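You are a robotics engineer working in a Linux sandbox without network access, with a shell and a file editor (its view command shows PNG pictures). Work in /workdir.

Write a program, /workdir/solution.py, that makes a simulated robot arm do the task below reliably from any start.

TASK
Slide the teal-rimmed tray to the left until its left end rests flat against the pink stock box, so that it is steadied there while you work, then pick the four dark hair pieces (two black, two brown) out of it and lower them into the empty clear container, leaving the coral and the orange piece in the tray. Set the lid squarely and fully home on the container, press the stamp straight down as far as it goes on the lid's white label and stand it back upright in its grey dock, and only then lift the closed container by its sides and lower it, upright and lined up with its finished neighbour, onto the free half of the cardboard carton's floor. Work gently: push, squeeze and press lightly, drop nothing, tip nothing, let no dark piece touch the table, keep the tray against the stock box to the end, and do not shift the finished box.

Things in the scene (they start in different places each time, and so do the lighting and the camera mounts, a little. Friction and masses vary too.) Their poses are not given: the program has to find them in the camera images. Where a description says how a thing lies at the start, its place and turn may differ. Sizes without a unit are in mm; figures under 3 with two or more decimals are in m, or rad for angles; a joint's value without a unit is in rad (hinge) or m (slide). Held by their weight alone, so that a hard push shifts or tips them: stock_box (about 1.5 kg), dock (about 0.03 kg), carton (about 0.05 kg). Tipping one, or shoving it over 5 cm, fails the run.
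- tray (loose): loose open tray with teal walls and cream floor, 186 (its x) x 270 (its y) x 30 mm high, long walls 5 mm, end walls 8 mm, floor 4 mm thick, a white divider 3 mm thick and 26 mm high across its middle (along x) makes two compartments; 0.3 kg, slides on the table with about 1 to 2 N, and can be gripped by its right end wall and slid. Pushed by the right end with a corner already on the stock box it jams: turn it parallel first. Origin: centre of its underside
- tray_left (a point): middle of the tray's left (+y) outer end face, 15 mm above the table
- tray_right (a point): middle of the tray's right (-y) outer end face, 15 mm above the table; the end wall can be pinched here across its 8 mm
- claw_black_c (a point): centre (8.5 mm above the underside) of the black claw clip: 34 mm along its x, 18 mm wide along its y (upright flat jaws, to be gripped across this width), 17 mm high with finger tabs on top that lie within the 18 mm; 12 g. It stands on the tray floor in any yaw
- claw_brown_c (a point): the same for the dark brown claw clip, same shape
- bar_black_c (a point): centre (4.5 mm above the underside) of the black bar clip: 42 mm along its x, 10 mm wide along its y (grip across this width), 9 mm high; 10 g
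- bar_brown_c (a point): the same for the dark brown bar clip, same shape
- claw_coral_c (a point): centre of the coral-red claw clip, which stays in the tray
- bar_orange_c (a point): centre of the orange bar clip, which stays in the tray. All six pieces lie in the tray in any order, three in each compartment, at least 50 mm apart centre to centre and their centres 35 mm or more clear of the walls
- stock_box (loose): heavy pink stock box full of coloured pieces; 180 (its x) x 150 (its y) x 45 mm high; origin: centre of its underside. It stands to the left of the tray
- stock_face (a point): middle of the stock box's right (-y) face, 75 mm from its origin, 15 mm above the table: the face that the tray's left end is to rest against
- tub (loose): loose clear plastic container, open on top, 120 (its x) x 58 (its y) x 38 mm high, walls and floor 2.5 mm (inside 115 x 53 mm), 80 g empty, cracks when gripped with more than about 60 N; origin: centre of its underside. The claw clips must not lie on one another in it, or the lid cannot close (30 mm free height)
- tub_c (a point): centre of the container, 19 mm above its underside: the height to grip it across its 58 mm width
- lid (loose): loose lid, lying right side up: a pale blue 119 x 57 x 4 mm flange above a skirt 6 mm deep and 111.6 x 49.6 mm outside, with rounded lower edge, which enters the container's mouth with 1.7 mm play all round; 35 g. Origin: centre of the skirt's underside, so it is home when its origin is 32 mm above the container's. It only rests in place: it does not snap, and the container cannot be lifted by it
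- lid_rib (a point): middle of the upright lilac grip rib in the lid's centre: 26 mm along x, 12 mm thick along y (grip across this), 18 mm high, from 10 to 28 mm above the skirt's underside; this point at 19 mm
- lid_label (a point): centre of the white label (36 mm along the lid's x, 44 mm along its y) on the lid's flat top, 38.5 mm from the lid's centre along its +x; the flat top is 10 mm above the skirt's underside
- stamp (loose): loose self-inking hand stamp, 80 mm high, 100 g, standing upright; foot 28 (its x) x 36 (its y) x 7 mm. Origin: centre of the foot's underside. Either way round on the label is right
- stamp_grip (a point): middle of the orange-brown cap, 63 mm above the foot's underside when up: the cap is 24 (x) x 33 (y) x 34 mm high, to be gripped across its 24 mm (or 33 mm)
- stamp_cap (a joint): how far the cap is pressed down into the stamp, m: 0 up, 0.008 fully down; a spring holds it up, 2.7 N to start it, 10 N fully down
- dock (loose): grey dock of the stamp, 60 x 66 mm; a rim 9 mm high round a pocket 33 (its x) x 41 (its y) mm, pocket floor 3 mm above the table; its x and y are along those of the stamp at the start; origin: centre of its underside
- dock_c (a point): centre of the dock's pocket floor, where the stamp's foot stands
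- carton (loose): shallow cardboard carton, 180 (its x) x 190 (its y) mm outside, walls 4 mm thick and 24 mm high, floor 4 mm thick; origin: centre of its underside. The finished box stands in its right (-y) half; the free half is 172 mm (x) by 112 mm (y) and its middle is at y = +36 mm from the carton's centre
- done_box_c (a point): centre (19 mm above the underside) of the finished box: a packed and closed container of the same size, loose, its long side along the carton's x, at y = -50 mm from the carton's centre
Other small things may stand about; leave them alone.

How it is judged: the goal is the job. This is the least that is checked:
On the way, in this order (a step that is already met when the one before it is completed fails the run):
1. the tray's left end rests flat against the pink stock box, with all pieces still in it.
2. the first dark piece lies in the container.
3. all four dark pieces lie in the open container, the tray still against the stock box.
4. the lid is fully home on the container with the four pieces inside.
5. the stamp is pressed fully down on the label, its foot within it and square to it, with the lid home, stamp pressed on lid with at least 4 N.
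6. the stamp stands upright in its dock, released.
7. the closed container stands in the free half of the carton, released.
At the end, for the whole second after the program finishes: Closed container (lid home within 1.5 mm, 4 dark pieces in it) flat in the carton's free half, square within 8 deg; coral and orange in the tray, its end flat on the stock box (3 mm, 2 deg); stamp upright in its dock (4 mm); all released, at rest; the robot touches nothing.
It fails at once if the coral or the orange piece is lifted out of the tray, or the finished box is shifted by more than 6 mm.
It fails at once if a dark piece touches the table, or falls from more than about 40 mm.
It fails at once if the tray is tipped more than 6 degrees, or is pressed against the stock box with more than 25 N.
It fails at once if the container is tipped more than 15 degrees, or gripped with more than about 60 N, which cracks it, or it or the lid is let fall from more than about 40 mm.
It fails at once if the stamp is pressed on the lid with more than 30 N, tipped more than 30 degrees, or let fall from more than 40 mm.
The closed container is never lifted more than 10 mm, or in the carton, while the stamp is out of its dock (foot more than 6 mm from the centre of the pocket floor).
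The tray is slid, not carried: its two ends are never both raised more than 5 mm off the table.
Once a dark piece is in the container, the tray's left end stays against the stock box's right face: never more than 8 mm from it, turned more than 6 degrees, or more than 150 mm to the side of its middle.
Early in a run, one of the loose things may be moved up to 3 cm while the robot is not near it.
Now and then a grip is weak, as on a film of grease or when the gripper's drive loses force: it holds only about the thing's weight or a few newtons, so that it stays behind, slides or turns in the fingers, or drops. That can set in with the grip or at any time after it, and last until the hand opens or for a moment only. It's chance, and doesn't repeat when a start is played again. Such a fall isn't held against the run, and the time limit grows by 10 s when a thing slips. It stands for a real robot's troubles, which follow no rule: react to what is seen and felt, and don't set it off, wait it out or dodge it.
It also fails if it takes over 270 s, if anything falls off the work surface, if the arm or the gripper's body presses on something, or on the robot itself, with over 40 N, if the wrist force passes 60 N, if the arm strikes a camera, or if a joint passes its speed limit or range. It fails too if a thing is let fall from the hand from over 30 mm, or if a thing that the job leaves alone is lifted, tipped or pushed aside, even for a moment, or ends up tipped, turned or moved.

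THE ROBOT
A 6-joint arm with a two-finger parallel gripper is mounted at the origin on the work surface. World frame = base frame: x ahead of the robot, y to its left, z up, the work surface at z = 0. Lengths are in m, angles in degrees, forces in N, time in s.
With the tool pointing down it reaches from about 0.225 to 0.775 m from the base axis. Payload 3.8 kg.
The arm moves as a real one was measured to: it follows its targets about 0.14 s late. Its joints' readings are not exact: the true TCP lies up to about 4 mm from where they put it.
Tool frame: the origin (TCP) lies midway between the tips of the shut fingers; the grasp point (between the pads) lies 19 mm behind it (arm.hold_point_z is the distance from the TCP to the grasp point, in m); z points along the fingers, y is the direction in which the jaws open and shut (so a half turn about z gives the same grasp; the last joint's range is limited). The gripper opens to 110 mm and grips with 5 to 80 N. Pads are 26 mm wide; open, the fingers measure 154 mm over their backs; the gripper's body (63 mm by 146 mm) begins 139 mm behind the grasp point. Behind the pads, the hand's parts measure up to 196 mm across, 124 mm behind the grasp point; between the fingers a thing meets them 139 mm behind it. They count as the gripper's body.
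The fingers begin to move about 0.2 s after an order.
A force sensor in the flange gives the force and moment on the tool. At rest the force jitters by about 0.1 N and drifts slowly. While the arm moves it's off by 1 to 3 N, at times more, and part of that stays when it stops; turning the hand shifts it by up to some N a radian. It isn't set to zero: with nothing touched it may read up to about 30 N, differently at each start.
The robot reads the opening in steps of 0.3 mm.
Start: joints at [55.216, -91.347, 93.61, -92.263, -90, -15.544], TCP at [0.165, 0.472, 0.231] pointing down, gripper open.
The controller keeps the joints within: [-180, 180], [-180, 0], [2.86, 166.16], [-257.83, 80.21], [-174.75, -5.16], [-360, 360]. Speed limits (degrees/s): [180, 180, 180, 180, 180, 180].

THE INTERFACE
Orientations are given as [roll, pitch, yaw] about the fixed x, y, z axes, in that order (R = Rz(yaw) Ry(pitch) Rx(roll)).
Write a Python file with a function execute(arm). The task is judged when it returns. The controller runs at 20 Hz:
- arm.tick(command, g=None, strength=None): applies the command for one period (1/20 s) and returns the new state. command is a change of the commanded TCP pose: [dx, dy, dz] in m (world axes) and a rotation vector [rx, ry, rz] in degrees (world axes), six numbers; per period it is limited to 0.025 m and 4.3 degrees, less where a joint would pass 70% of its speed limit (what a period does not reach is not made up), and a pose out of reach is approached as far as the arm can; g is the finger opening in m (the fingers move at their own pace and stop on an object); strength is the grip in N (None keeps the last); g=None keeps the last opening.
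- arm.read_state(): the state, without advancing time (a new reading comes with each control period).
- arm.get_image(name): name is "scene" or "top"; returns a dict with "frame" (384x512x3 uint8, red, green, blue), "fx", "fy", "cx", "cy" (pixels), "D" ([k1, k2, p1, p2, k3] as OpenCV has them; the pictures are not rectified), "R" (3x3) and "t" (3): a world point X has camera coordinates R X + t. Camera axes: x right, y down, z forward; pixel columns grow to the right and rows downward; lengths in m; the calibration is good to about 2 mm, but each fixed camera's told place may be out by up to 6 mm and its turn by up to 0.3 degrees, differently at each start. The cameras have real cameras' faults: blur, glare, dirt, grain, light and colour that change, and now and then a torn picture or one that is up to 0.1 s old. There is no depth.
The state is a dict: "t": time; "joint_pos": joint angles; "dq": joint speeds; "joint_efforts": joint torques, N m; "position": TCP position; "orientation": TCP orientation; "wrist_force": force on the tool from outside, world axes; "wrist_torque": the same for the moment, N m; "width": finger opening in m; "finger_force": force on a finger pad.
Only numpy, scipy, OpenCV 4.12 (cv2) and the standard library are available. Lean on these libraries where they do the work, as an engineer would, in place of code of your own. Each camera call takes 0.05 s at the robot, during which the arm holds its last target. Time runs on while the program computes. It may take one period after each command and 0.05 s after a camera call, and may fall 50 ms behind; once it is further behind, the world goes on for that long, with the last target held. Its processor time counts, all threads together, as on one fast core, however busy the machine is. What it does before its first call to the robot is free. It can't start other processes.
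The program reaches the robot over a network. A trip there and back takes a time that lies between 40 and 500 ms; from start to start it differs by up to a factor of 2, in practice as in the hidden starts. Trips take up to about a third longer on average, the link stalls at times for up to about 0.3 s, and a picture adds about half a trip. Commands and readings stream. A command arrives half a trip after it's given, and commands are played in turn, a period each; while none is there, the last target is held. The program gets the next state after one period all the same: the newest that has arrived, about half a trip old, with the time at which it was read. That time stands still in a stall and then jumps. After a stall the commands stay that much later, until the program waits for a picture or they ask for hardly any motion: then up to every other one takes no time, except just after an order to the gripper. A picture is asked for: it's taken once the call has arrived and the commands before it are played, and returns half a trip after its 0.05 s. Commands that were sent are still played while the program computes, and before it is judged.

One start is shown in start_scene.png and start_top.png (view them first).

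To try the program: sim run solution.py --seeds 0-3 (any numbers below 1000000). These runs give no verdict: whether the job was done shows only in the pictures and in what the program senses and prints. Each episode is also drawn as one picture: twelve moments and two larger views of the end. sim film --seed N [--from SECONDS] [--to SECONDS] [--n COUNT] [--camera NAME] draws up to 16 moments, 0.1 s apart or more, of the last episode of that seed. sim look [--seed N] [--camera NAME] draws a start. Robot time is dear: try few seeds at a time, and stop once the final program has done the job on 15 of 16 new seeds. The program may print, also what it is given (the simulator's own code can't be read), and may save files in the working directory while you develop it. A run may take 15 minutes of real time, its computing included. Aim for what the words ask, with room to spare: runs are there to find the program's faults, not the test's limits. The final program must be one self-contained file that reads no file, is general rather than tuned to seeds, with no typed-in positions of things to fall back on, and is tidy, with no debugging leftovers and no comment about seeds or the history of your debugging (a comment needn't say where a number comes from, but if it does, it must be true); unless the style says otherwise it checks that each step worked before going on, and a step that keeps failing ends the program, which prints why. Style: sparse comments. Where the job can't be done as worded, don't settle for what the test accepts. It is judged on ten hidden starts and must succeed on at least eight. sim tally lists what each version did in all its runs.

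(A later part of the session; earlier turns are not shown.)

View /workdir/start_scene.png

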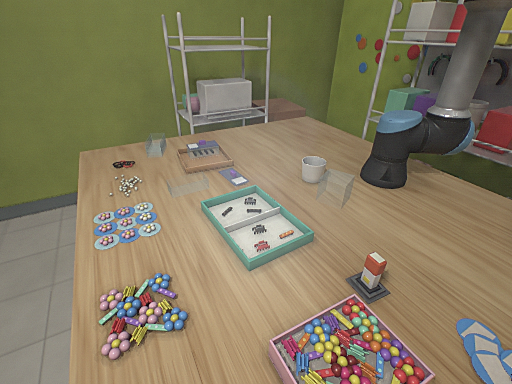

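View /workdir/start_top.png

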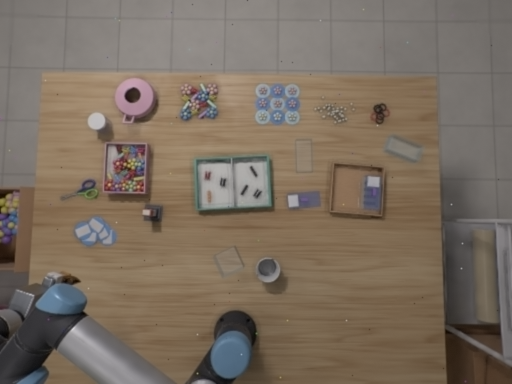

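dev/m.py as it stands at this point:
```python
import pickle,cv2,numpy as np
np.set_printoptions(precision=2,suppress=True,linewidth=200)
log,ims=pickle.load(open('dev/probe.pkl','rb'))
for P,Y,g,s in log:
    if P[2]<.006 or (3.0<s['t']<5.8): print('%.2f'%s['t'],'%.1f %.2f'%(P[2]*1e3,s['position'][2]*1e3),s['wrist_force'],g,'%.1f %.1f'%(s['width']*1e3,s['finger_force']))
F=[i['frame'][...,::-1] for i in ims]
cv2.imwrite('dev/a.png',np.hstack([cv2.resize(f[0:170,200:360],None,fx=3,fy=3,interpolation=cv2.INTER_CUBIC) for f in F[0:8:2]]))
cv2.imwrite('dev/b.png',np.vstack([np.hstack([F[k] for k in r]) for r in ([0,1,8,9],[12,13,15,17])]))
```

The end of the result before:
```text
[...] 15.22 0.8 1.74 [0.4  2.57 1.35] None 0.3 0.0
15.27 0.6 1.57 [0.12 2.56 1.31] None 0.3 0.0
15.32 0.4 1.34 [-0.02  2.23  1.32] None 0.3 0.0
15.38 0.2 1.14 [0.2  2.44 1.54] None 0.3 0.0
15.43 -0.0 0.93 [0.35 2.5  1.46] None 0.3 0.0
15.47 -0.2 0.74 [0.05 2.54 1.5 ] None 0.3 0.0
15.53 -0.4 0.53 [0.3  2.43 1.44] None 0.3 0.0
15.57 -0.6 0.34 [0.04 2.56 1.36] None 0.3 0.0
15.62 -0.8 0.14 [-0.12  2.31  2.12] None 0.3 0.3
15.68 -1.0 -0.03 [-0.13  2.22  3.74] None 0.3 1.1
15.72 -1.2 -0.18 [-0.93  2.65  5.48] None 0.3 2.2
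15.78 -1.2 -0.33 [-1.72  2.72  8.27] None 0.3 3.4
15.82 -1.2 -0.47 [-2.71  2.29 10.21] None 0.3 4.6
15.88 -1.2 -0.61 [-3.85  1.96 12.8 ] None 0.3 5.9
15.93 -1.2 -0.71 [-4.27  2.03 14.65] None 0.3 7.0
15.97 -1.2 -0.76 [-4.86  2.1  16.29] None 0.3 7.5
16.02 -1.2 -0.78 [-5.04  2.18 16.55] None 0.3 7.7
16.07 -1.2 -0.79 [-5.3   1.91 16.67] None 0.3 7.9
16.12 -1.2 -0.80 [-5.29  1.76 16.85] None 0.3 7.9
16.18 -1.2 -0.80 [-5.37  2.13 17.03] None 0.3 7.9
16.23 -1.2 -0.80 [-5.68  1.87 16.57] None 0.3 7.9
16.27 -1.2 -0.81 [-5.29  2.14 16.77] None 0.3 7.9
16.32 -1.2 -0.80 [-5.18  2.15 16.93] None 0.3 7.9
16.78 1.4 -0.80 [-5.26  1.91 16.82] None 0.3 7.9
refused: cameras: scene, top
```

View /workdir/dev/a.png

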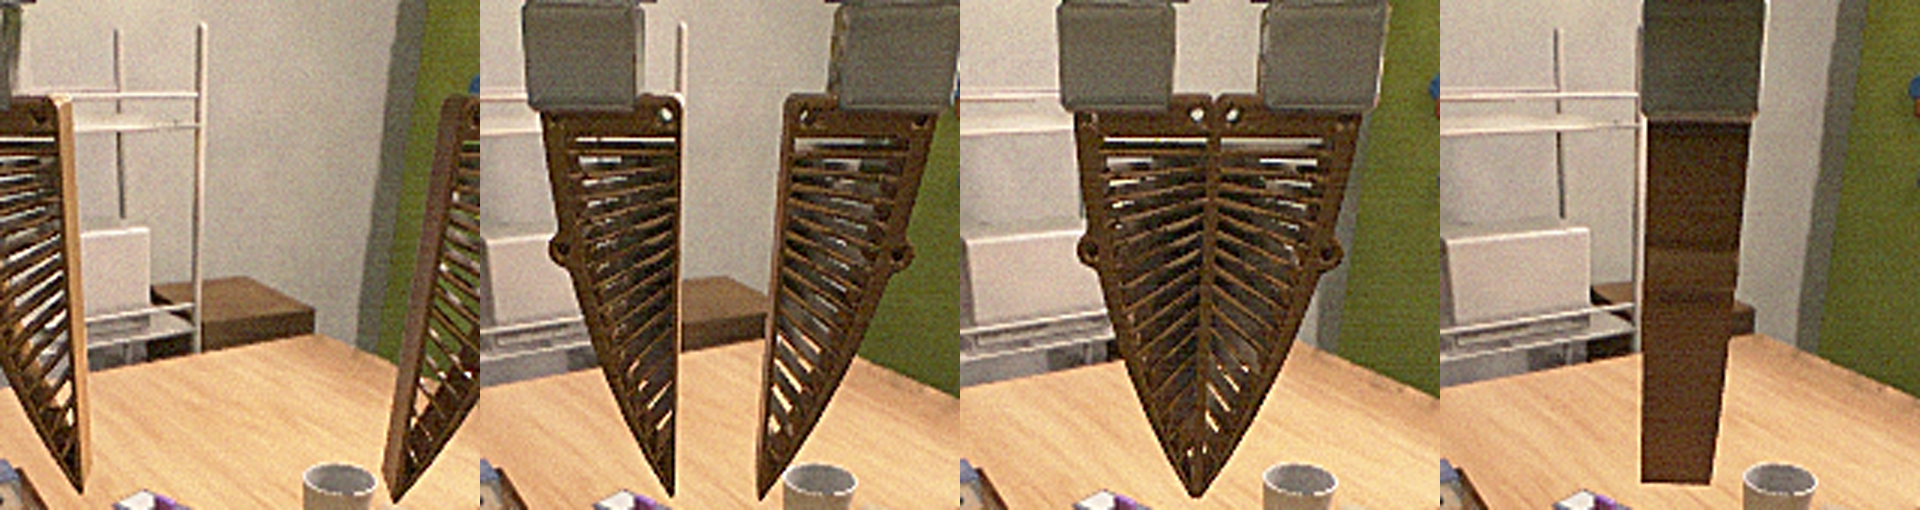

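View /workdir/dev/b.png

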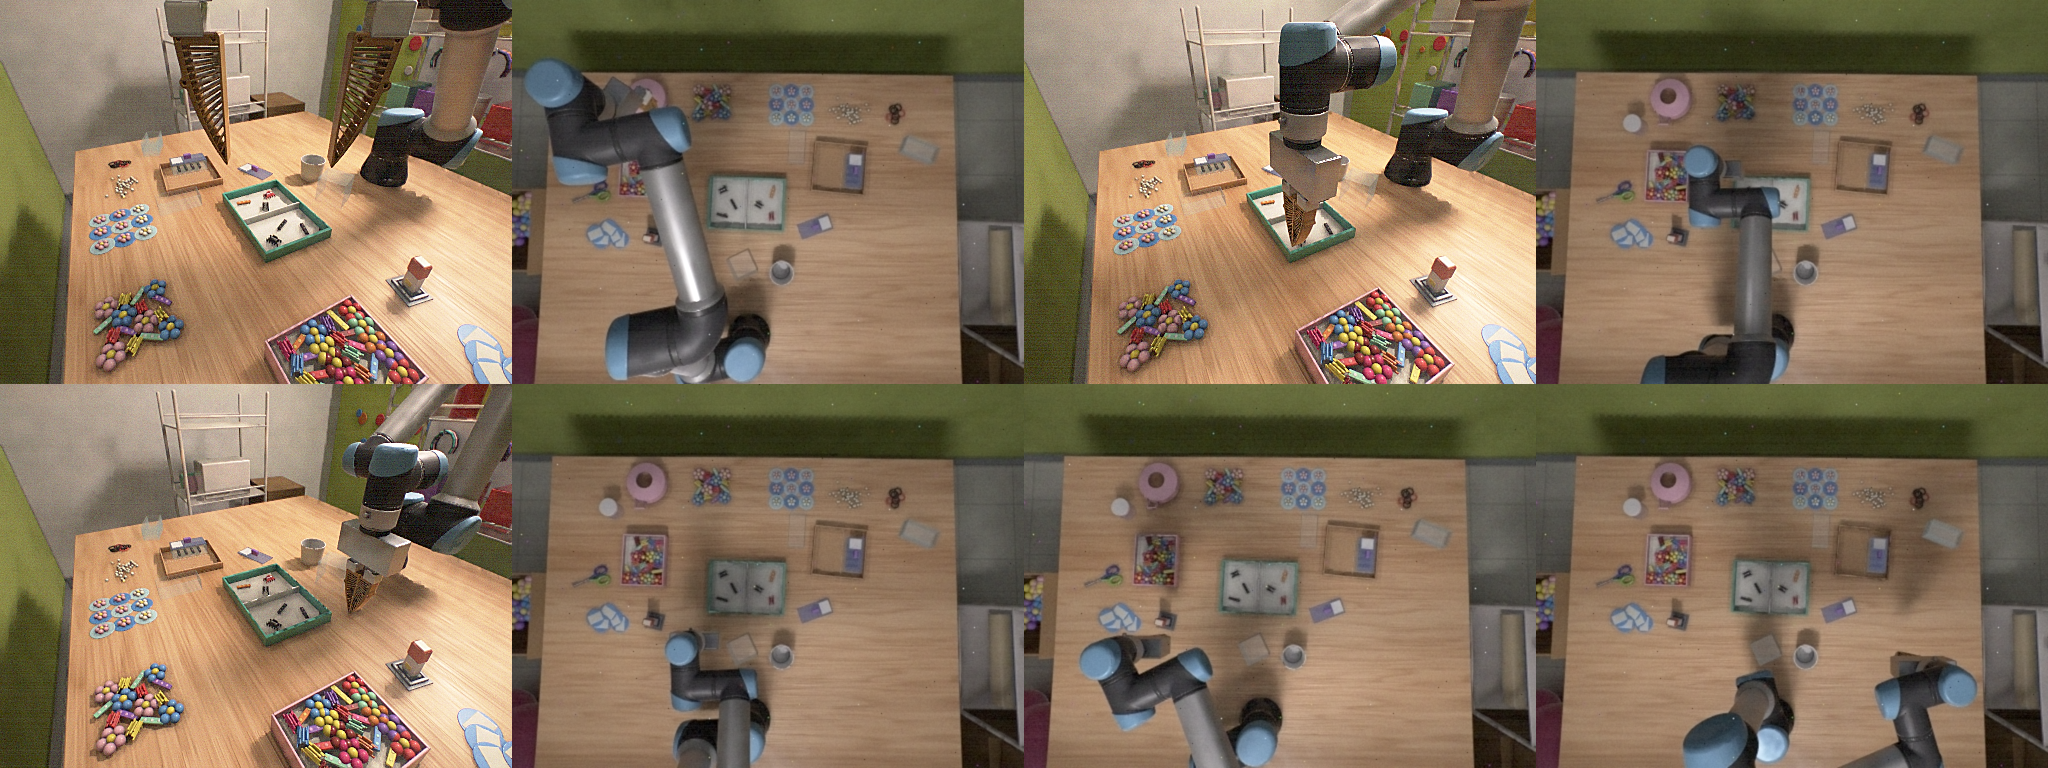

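```bash
cd /workdir; cat > dev/m.py <<'E'
import pickle,cv2,numpy as np
def proj(im,X):
    c=X@im['R'].T+im['t'];x=c[...,:2]/c[...,2:];r=(x*x).sum(-1,keepdims=True);x=x*(1+im['D'][0]*r+im['D'][1]*r*r)
    return (x*[im['fx'],im['fy']]+[im['cx'],im['cy']]).astype(np.float32)
log,ims=pickle.load(open('dev/probe.pkl','rb'))
im=ims[4];a=np.radians(-123);ex=np.array([np.cos(a),np.sin(a),0]);ey=np.array([np.sin(a),-np.cos(a),0])
u,v=np.meshgrid(np.arange(-60,60,.2),np.arange(130,-10,-.2))
X=np.array([.63,.27,.33])-ex*.013+u[...,None]*ey/1e3+v[...,None]*[0,0,.001]
o=cv2.remap(im['frame'][...,::-1].copy(),proj(im,X),None,cv2.INTER_CUBIC)
o[::50]=(255,255,0);o[:,::50]=(255,255,0);cv2.imwrite('dev/a.png',o)
T=[]
for i in range(20):
    d=pickle.load(open(f'dev/s{i}.pkl','rb'))
    f=np.mean([k['frame'] for k in d[0::2]],0).astype(np.float32)
    y,x=np.meshgrid(np.arange(0,-.56,-.00118),np.arange(.75,.3,-.00118))
    o=cv2.remap(f,proj(d[0],np.dstack([x,y,0*x+.03])),None,cv2.INTER_CUBIC)
    o=o/np.median(o.reshape(-1,3),0); T.append(np.clip(128+300*np.log(o+.01),0,255)[...,::-1])
cv2.imwrite('dev/b.png',np.vstack([np.hstack(T[k:k+4]) for k in range(0,20,4)]))
E
python3 dev/m.py
```

View /workdir/dev/a.png

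View /workdir/dev/b.png

```text
[ WARN:0@0.738] global loadsave.cpp:1063 imwrite_ Unsupported depth image for selected encoder is fallbacked to CV_8U.
```

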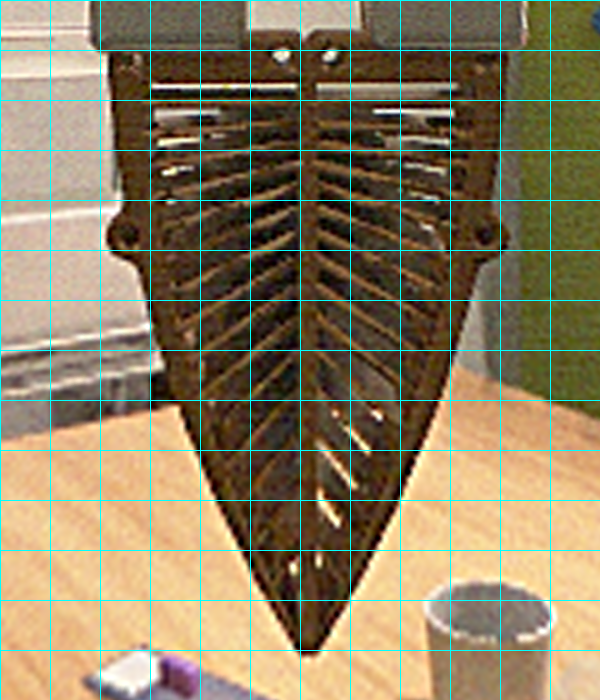

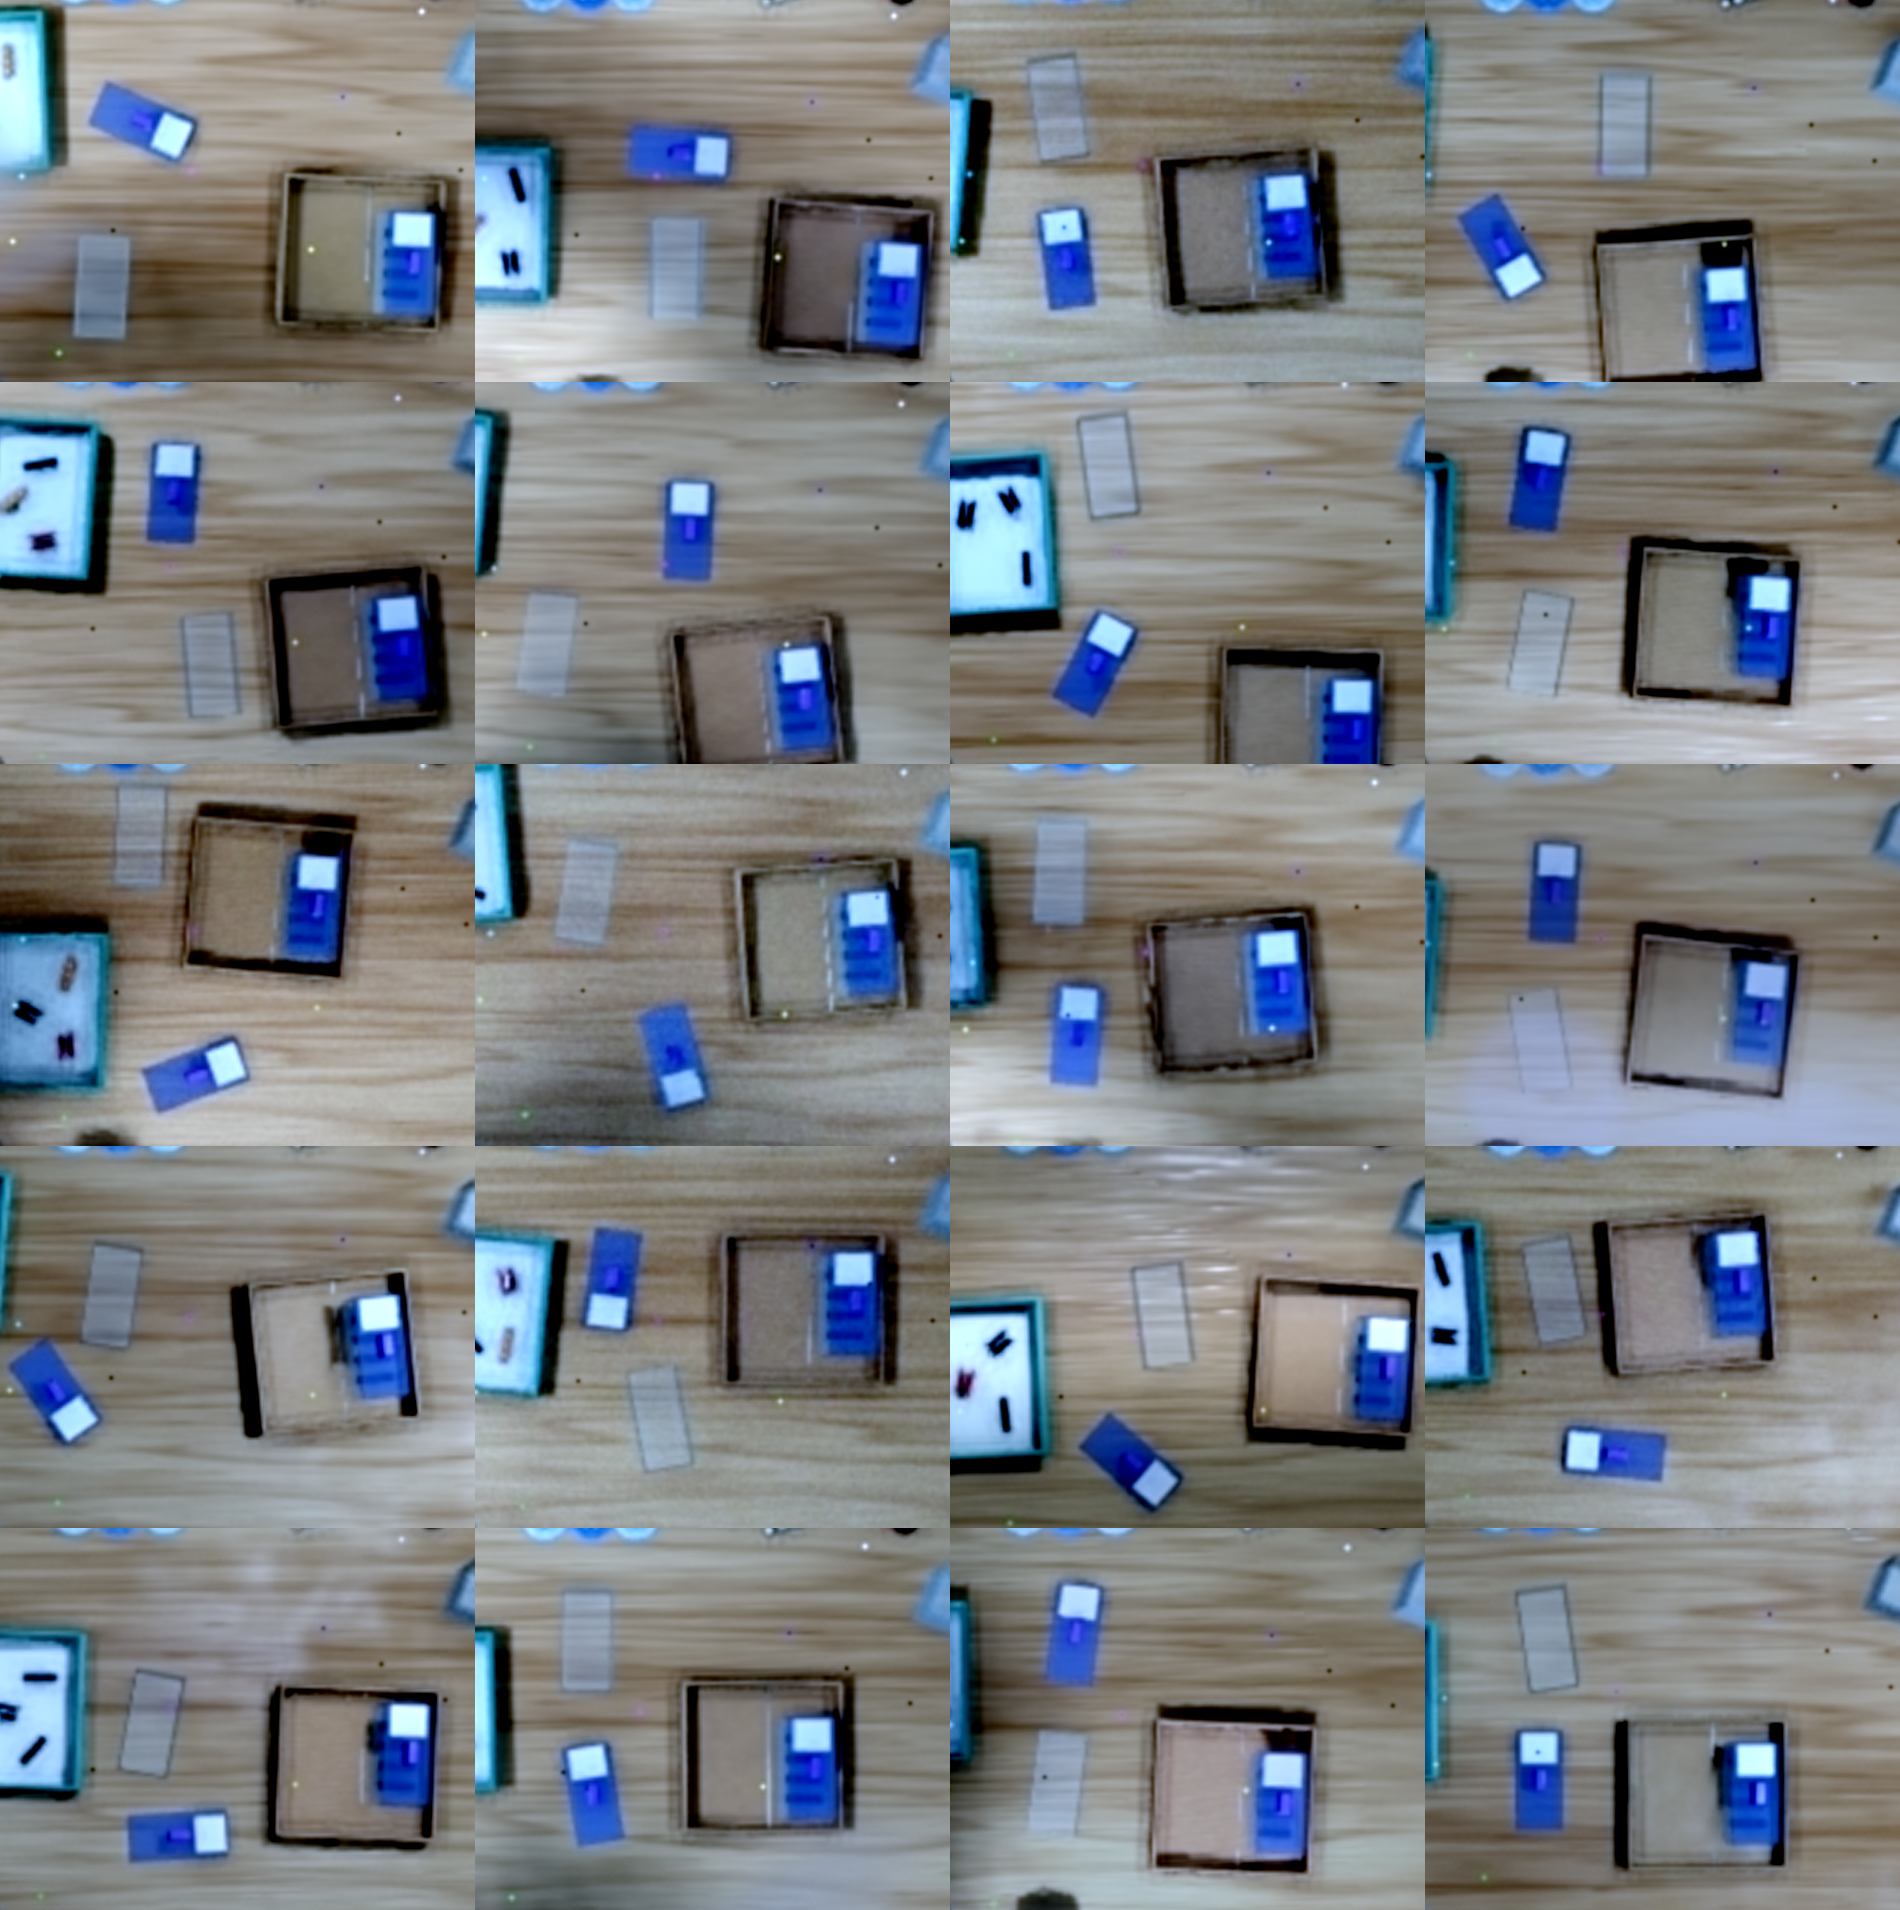

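```bash
cd /workdir; cat > dev/m.py <<'E'
import pickle,cv2,numpy as np
def proj(im,X):
    c=X@im['R'].T+im['t'];x=c[...,:2]/c[...,2:];r=(x*x).sum(-1,keepdims=True);x=x*(1+im['D'][0]*r+im['D'][1]*r*r)
    return (x*[im['fx'],im['fy']]+[im['cx'],im['cy']]).astype(np.float32)
T=[];U=[]
for i in [0,1,4,6,8,9,11,13]:
    d=pickle.load(open(f'dev/s{i}.pkl','rb'))
    f=np.mean([k['frame'] for k in d[0::2]],0).astype(np.float32)
    print([k['frame'].mean((0,1)).round(1) for k in d[0::2]])
    y,x=np.meshgrid(np.arange(.45,-.2,-.0007),np.arange(.76,.28,-.0007))
    o=cv2.remap(f,proj(d[0],np.dstack([x,y,0*x+.03])),None,cv2.INTER_CUBIC)
    T.append(np.clip(o*130/np.median(o),0,255)[...,::-1].astype('u1'))
    L=np.log(np.maximum(o,0)+8);L-=np.median(L.reshape(-1,3),0);U.append(np.clip(128+500*(L@[-.6,1,-.4]),0,255).astype('u1')[::2,::2])
cv2.imwrite('dev/a.png',np.vstack([np.hstack(T[k:k+2]) for k in range(0,6,2)]))
cv2.imwrite('dev/b.png',np.vstack([np.hstack(U[k:k+4]) for k in range(0,8,4)]))
E
python3 dev/m.py
```

View /workdir/dev/a.png

View /workdir/dev/b.png

```text
[array([120.8, 116.8, 104. ]), array([120.3, 116.3, 103.5]), array([129. , 124.7, 111.1]), array([120.8, 116.8, 104. ]), array([120.8, 116.8, 104. ]), array([120.8, 116.8, 104. ])]
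[array([119.6, 118.9,  99.3]), array([126.2, 125.5, 104.9]), array([114.8, 114.2,  95.3]), array([119.7, 119. ,  99.4]), array([124.2, 123.5, 103.2]), array([119.6, 118.9,  99.3])]
[array([109.2, 106.7,  90.9]), array([112.6, 110.1,  93.8]), array([109.1, 106.6,  90.8]), array([109.2, 106.7,  90.8])]
[array([118.1, 110.3,  90.7]), array([118.2, 110.4,  90.8]), array([118. , 110.2,  90.6]), array([118.2, 110.4,  90.8])]
[array([111.6,  97. ,  77.5]), array([109.1,  94.6,  75.6]), array([111.3,  96.6,  77.2]), array([108.9,  94.4,  75.5])]
[array([175.1, 165.3, 143.6]), array([173.4, 163.6, 142.2]), array([173.4, 163.5, 142. ]), array([173.4, 163.5, 142.1])]
[array([183.6, 182.1, 160.2]), array([183.5, 181.9, 159.8]), array([179.9, 177.9, 155.5]), array([176.6, 174.2, 151.7])]
[array([99.6, 93.2, 77.4]), array([102. ,  95.4,  79.3]), array([95.2, 89. , 73.8]), array([99.8, 93.4, 77.6])]
```

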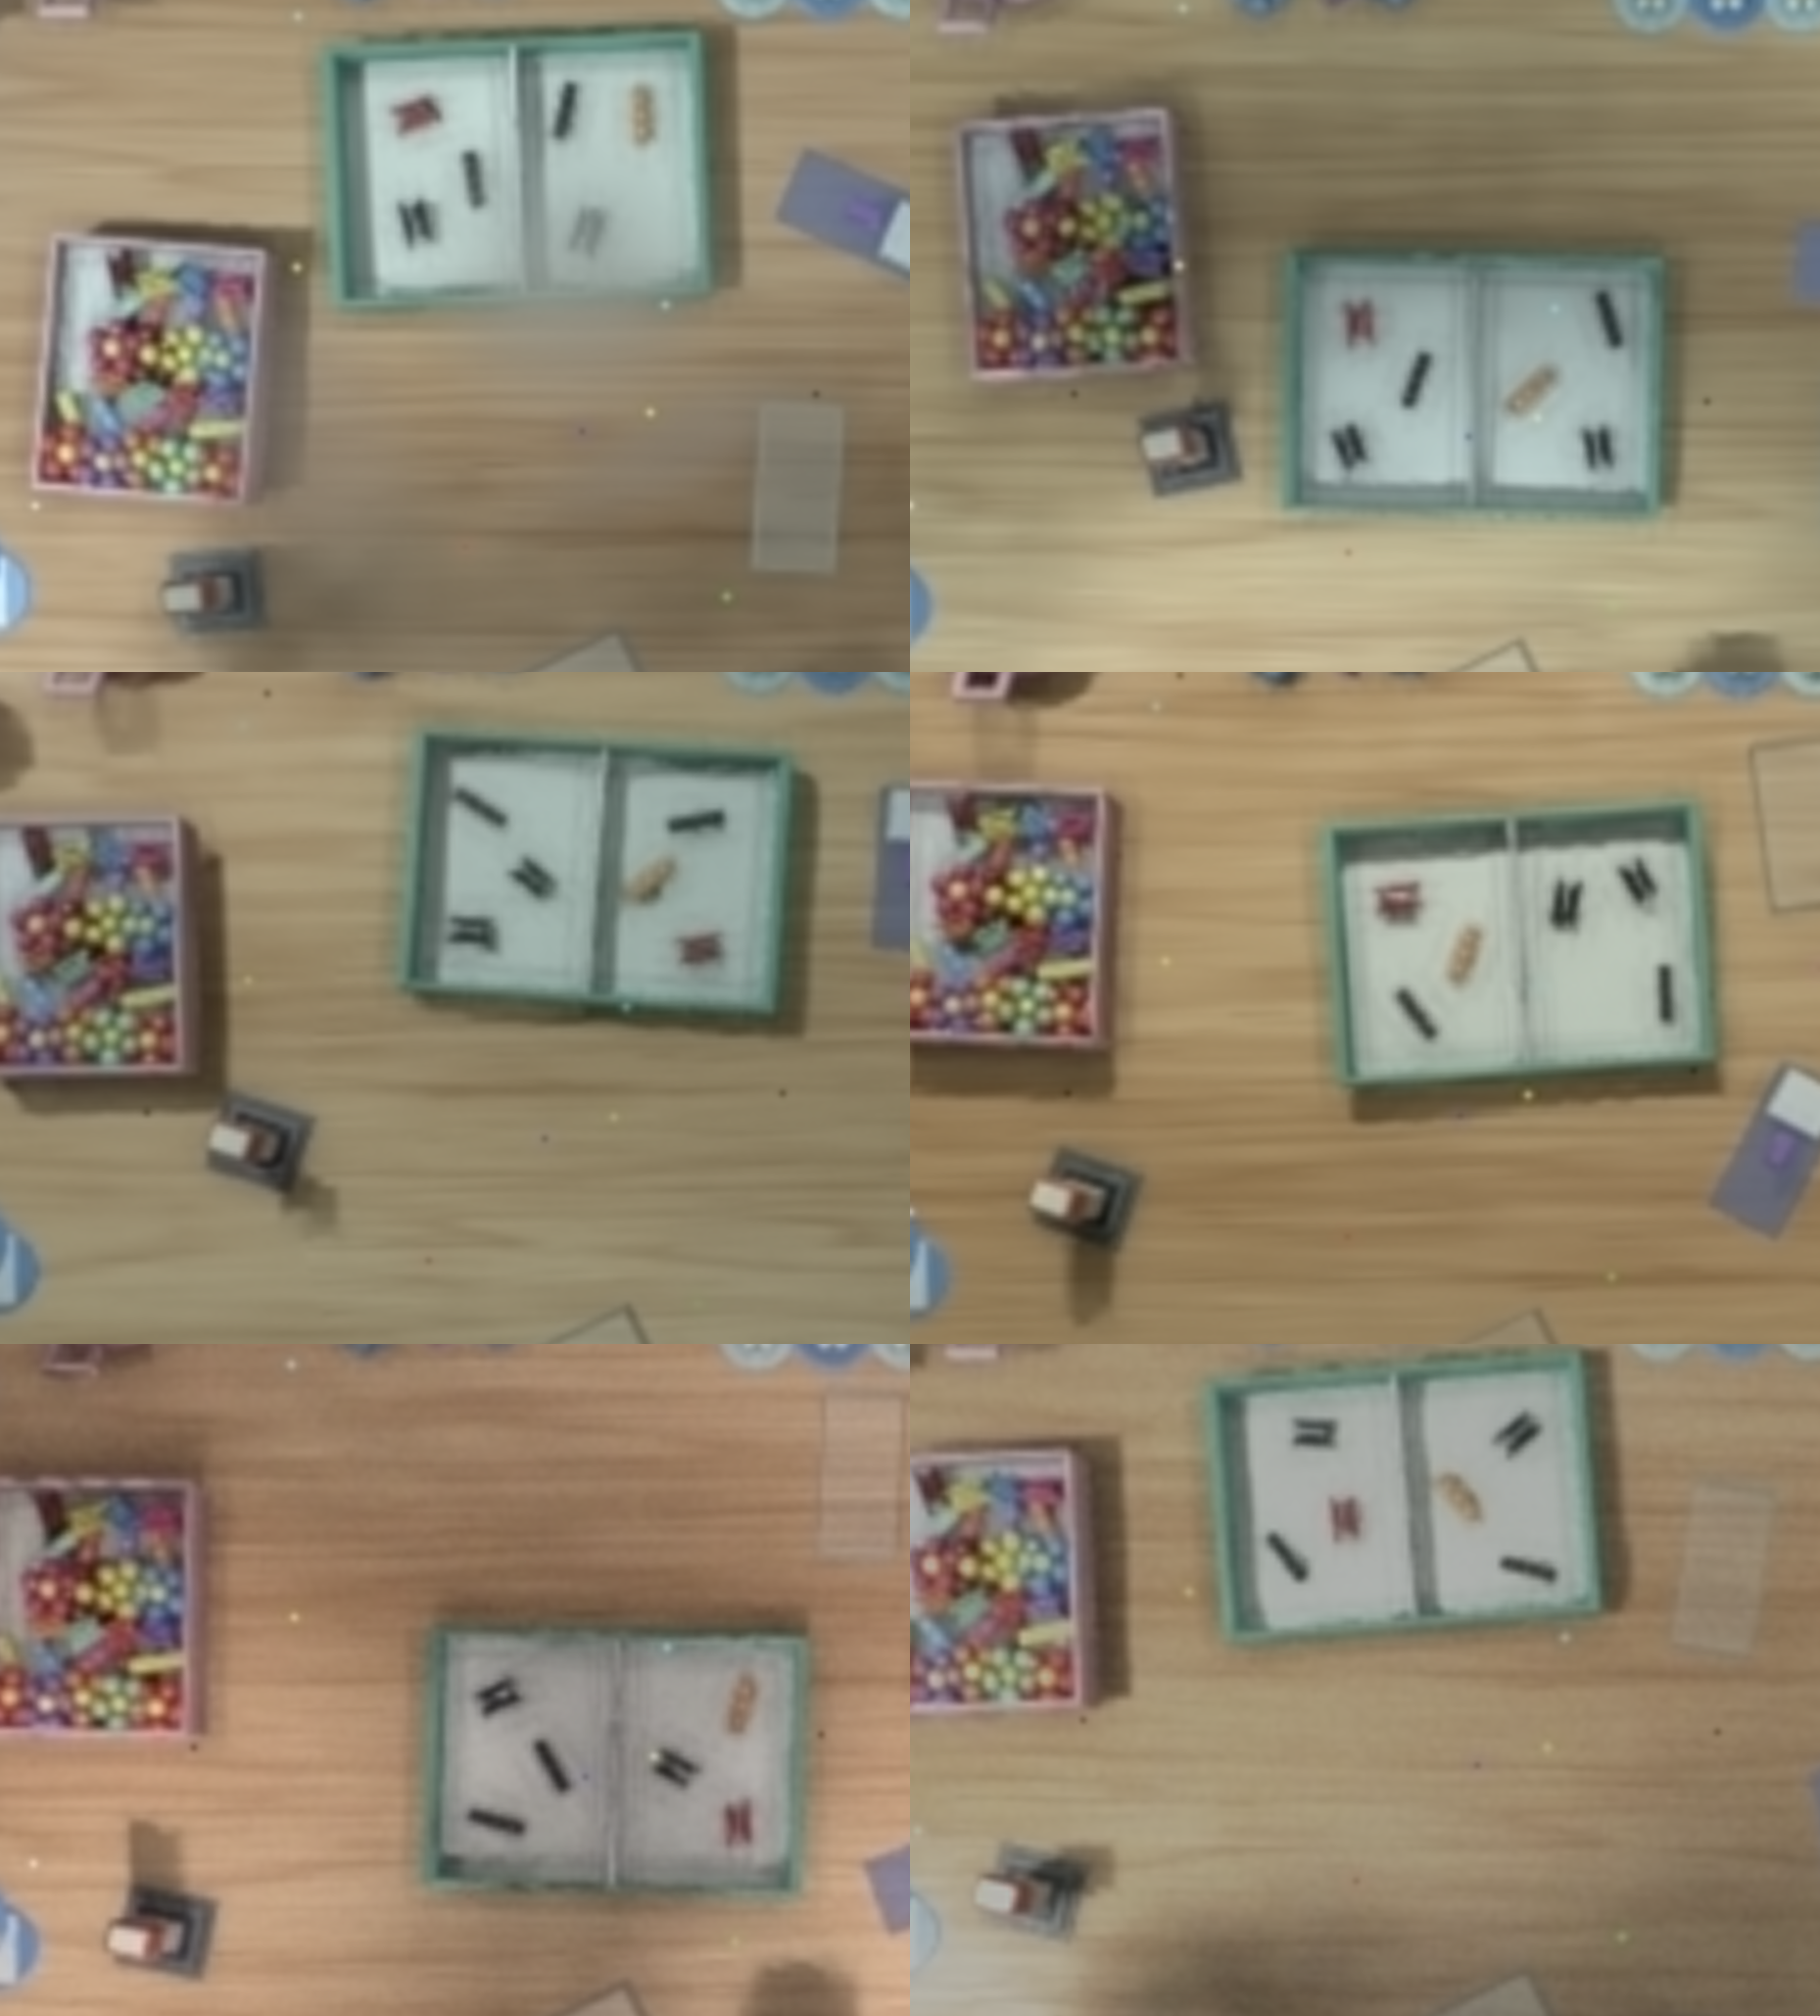

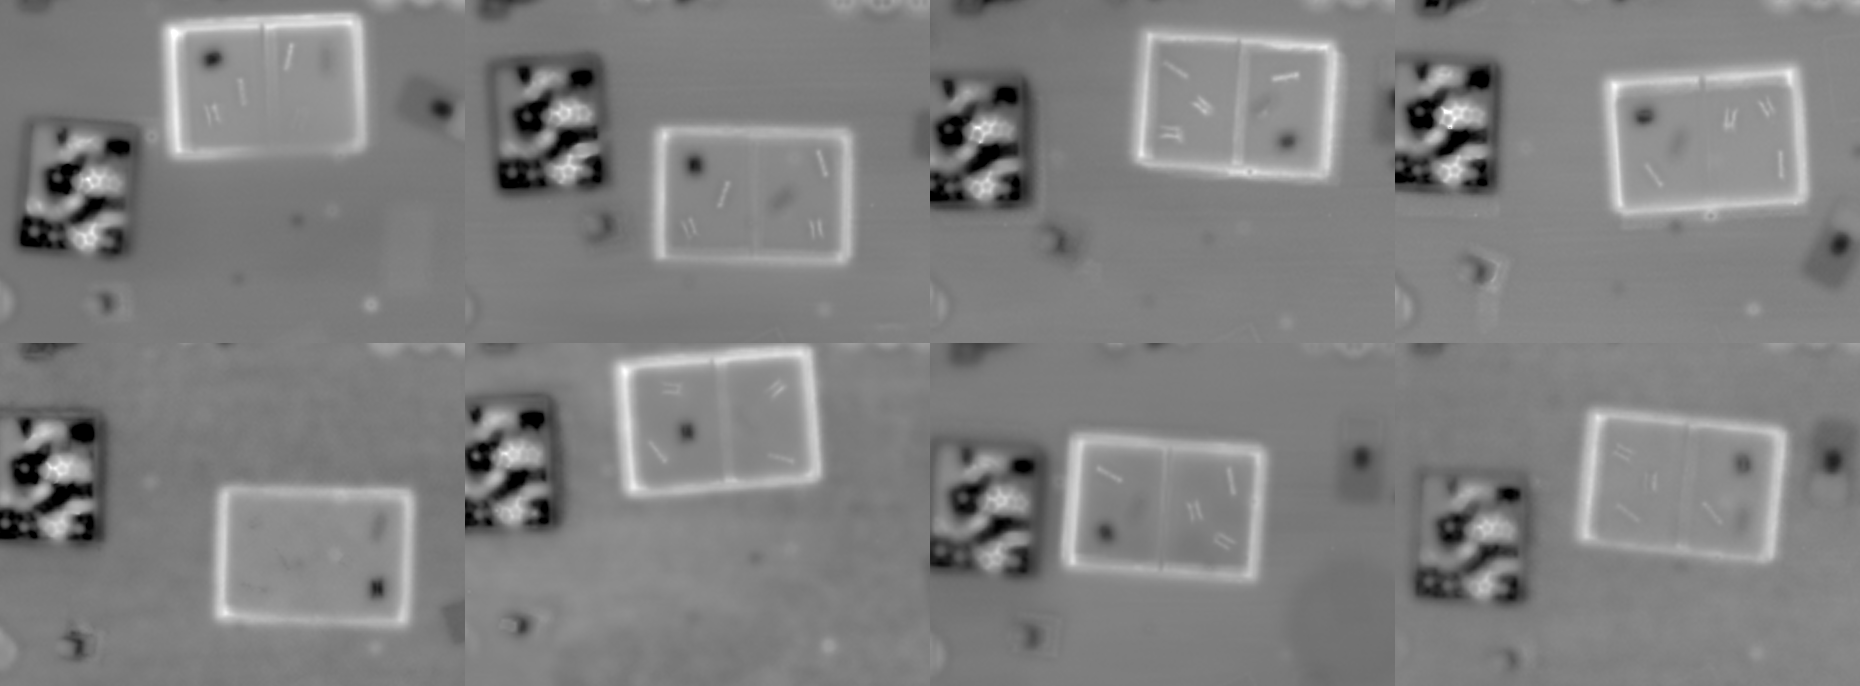

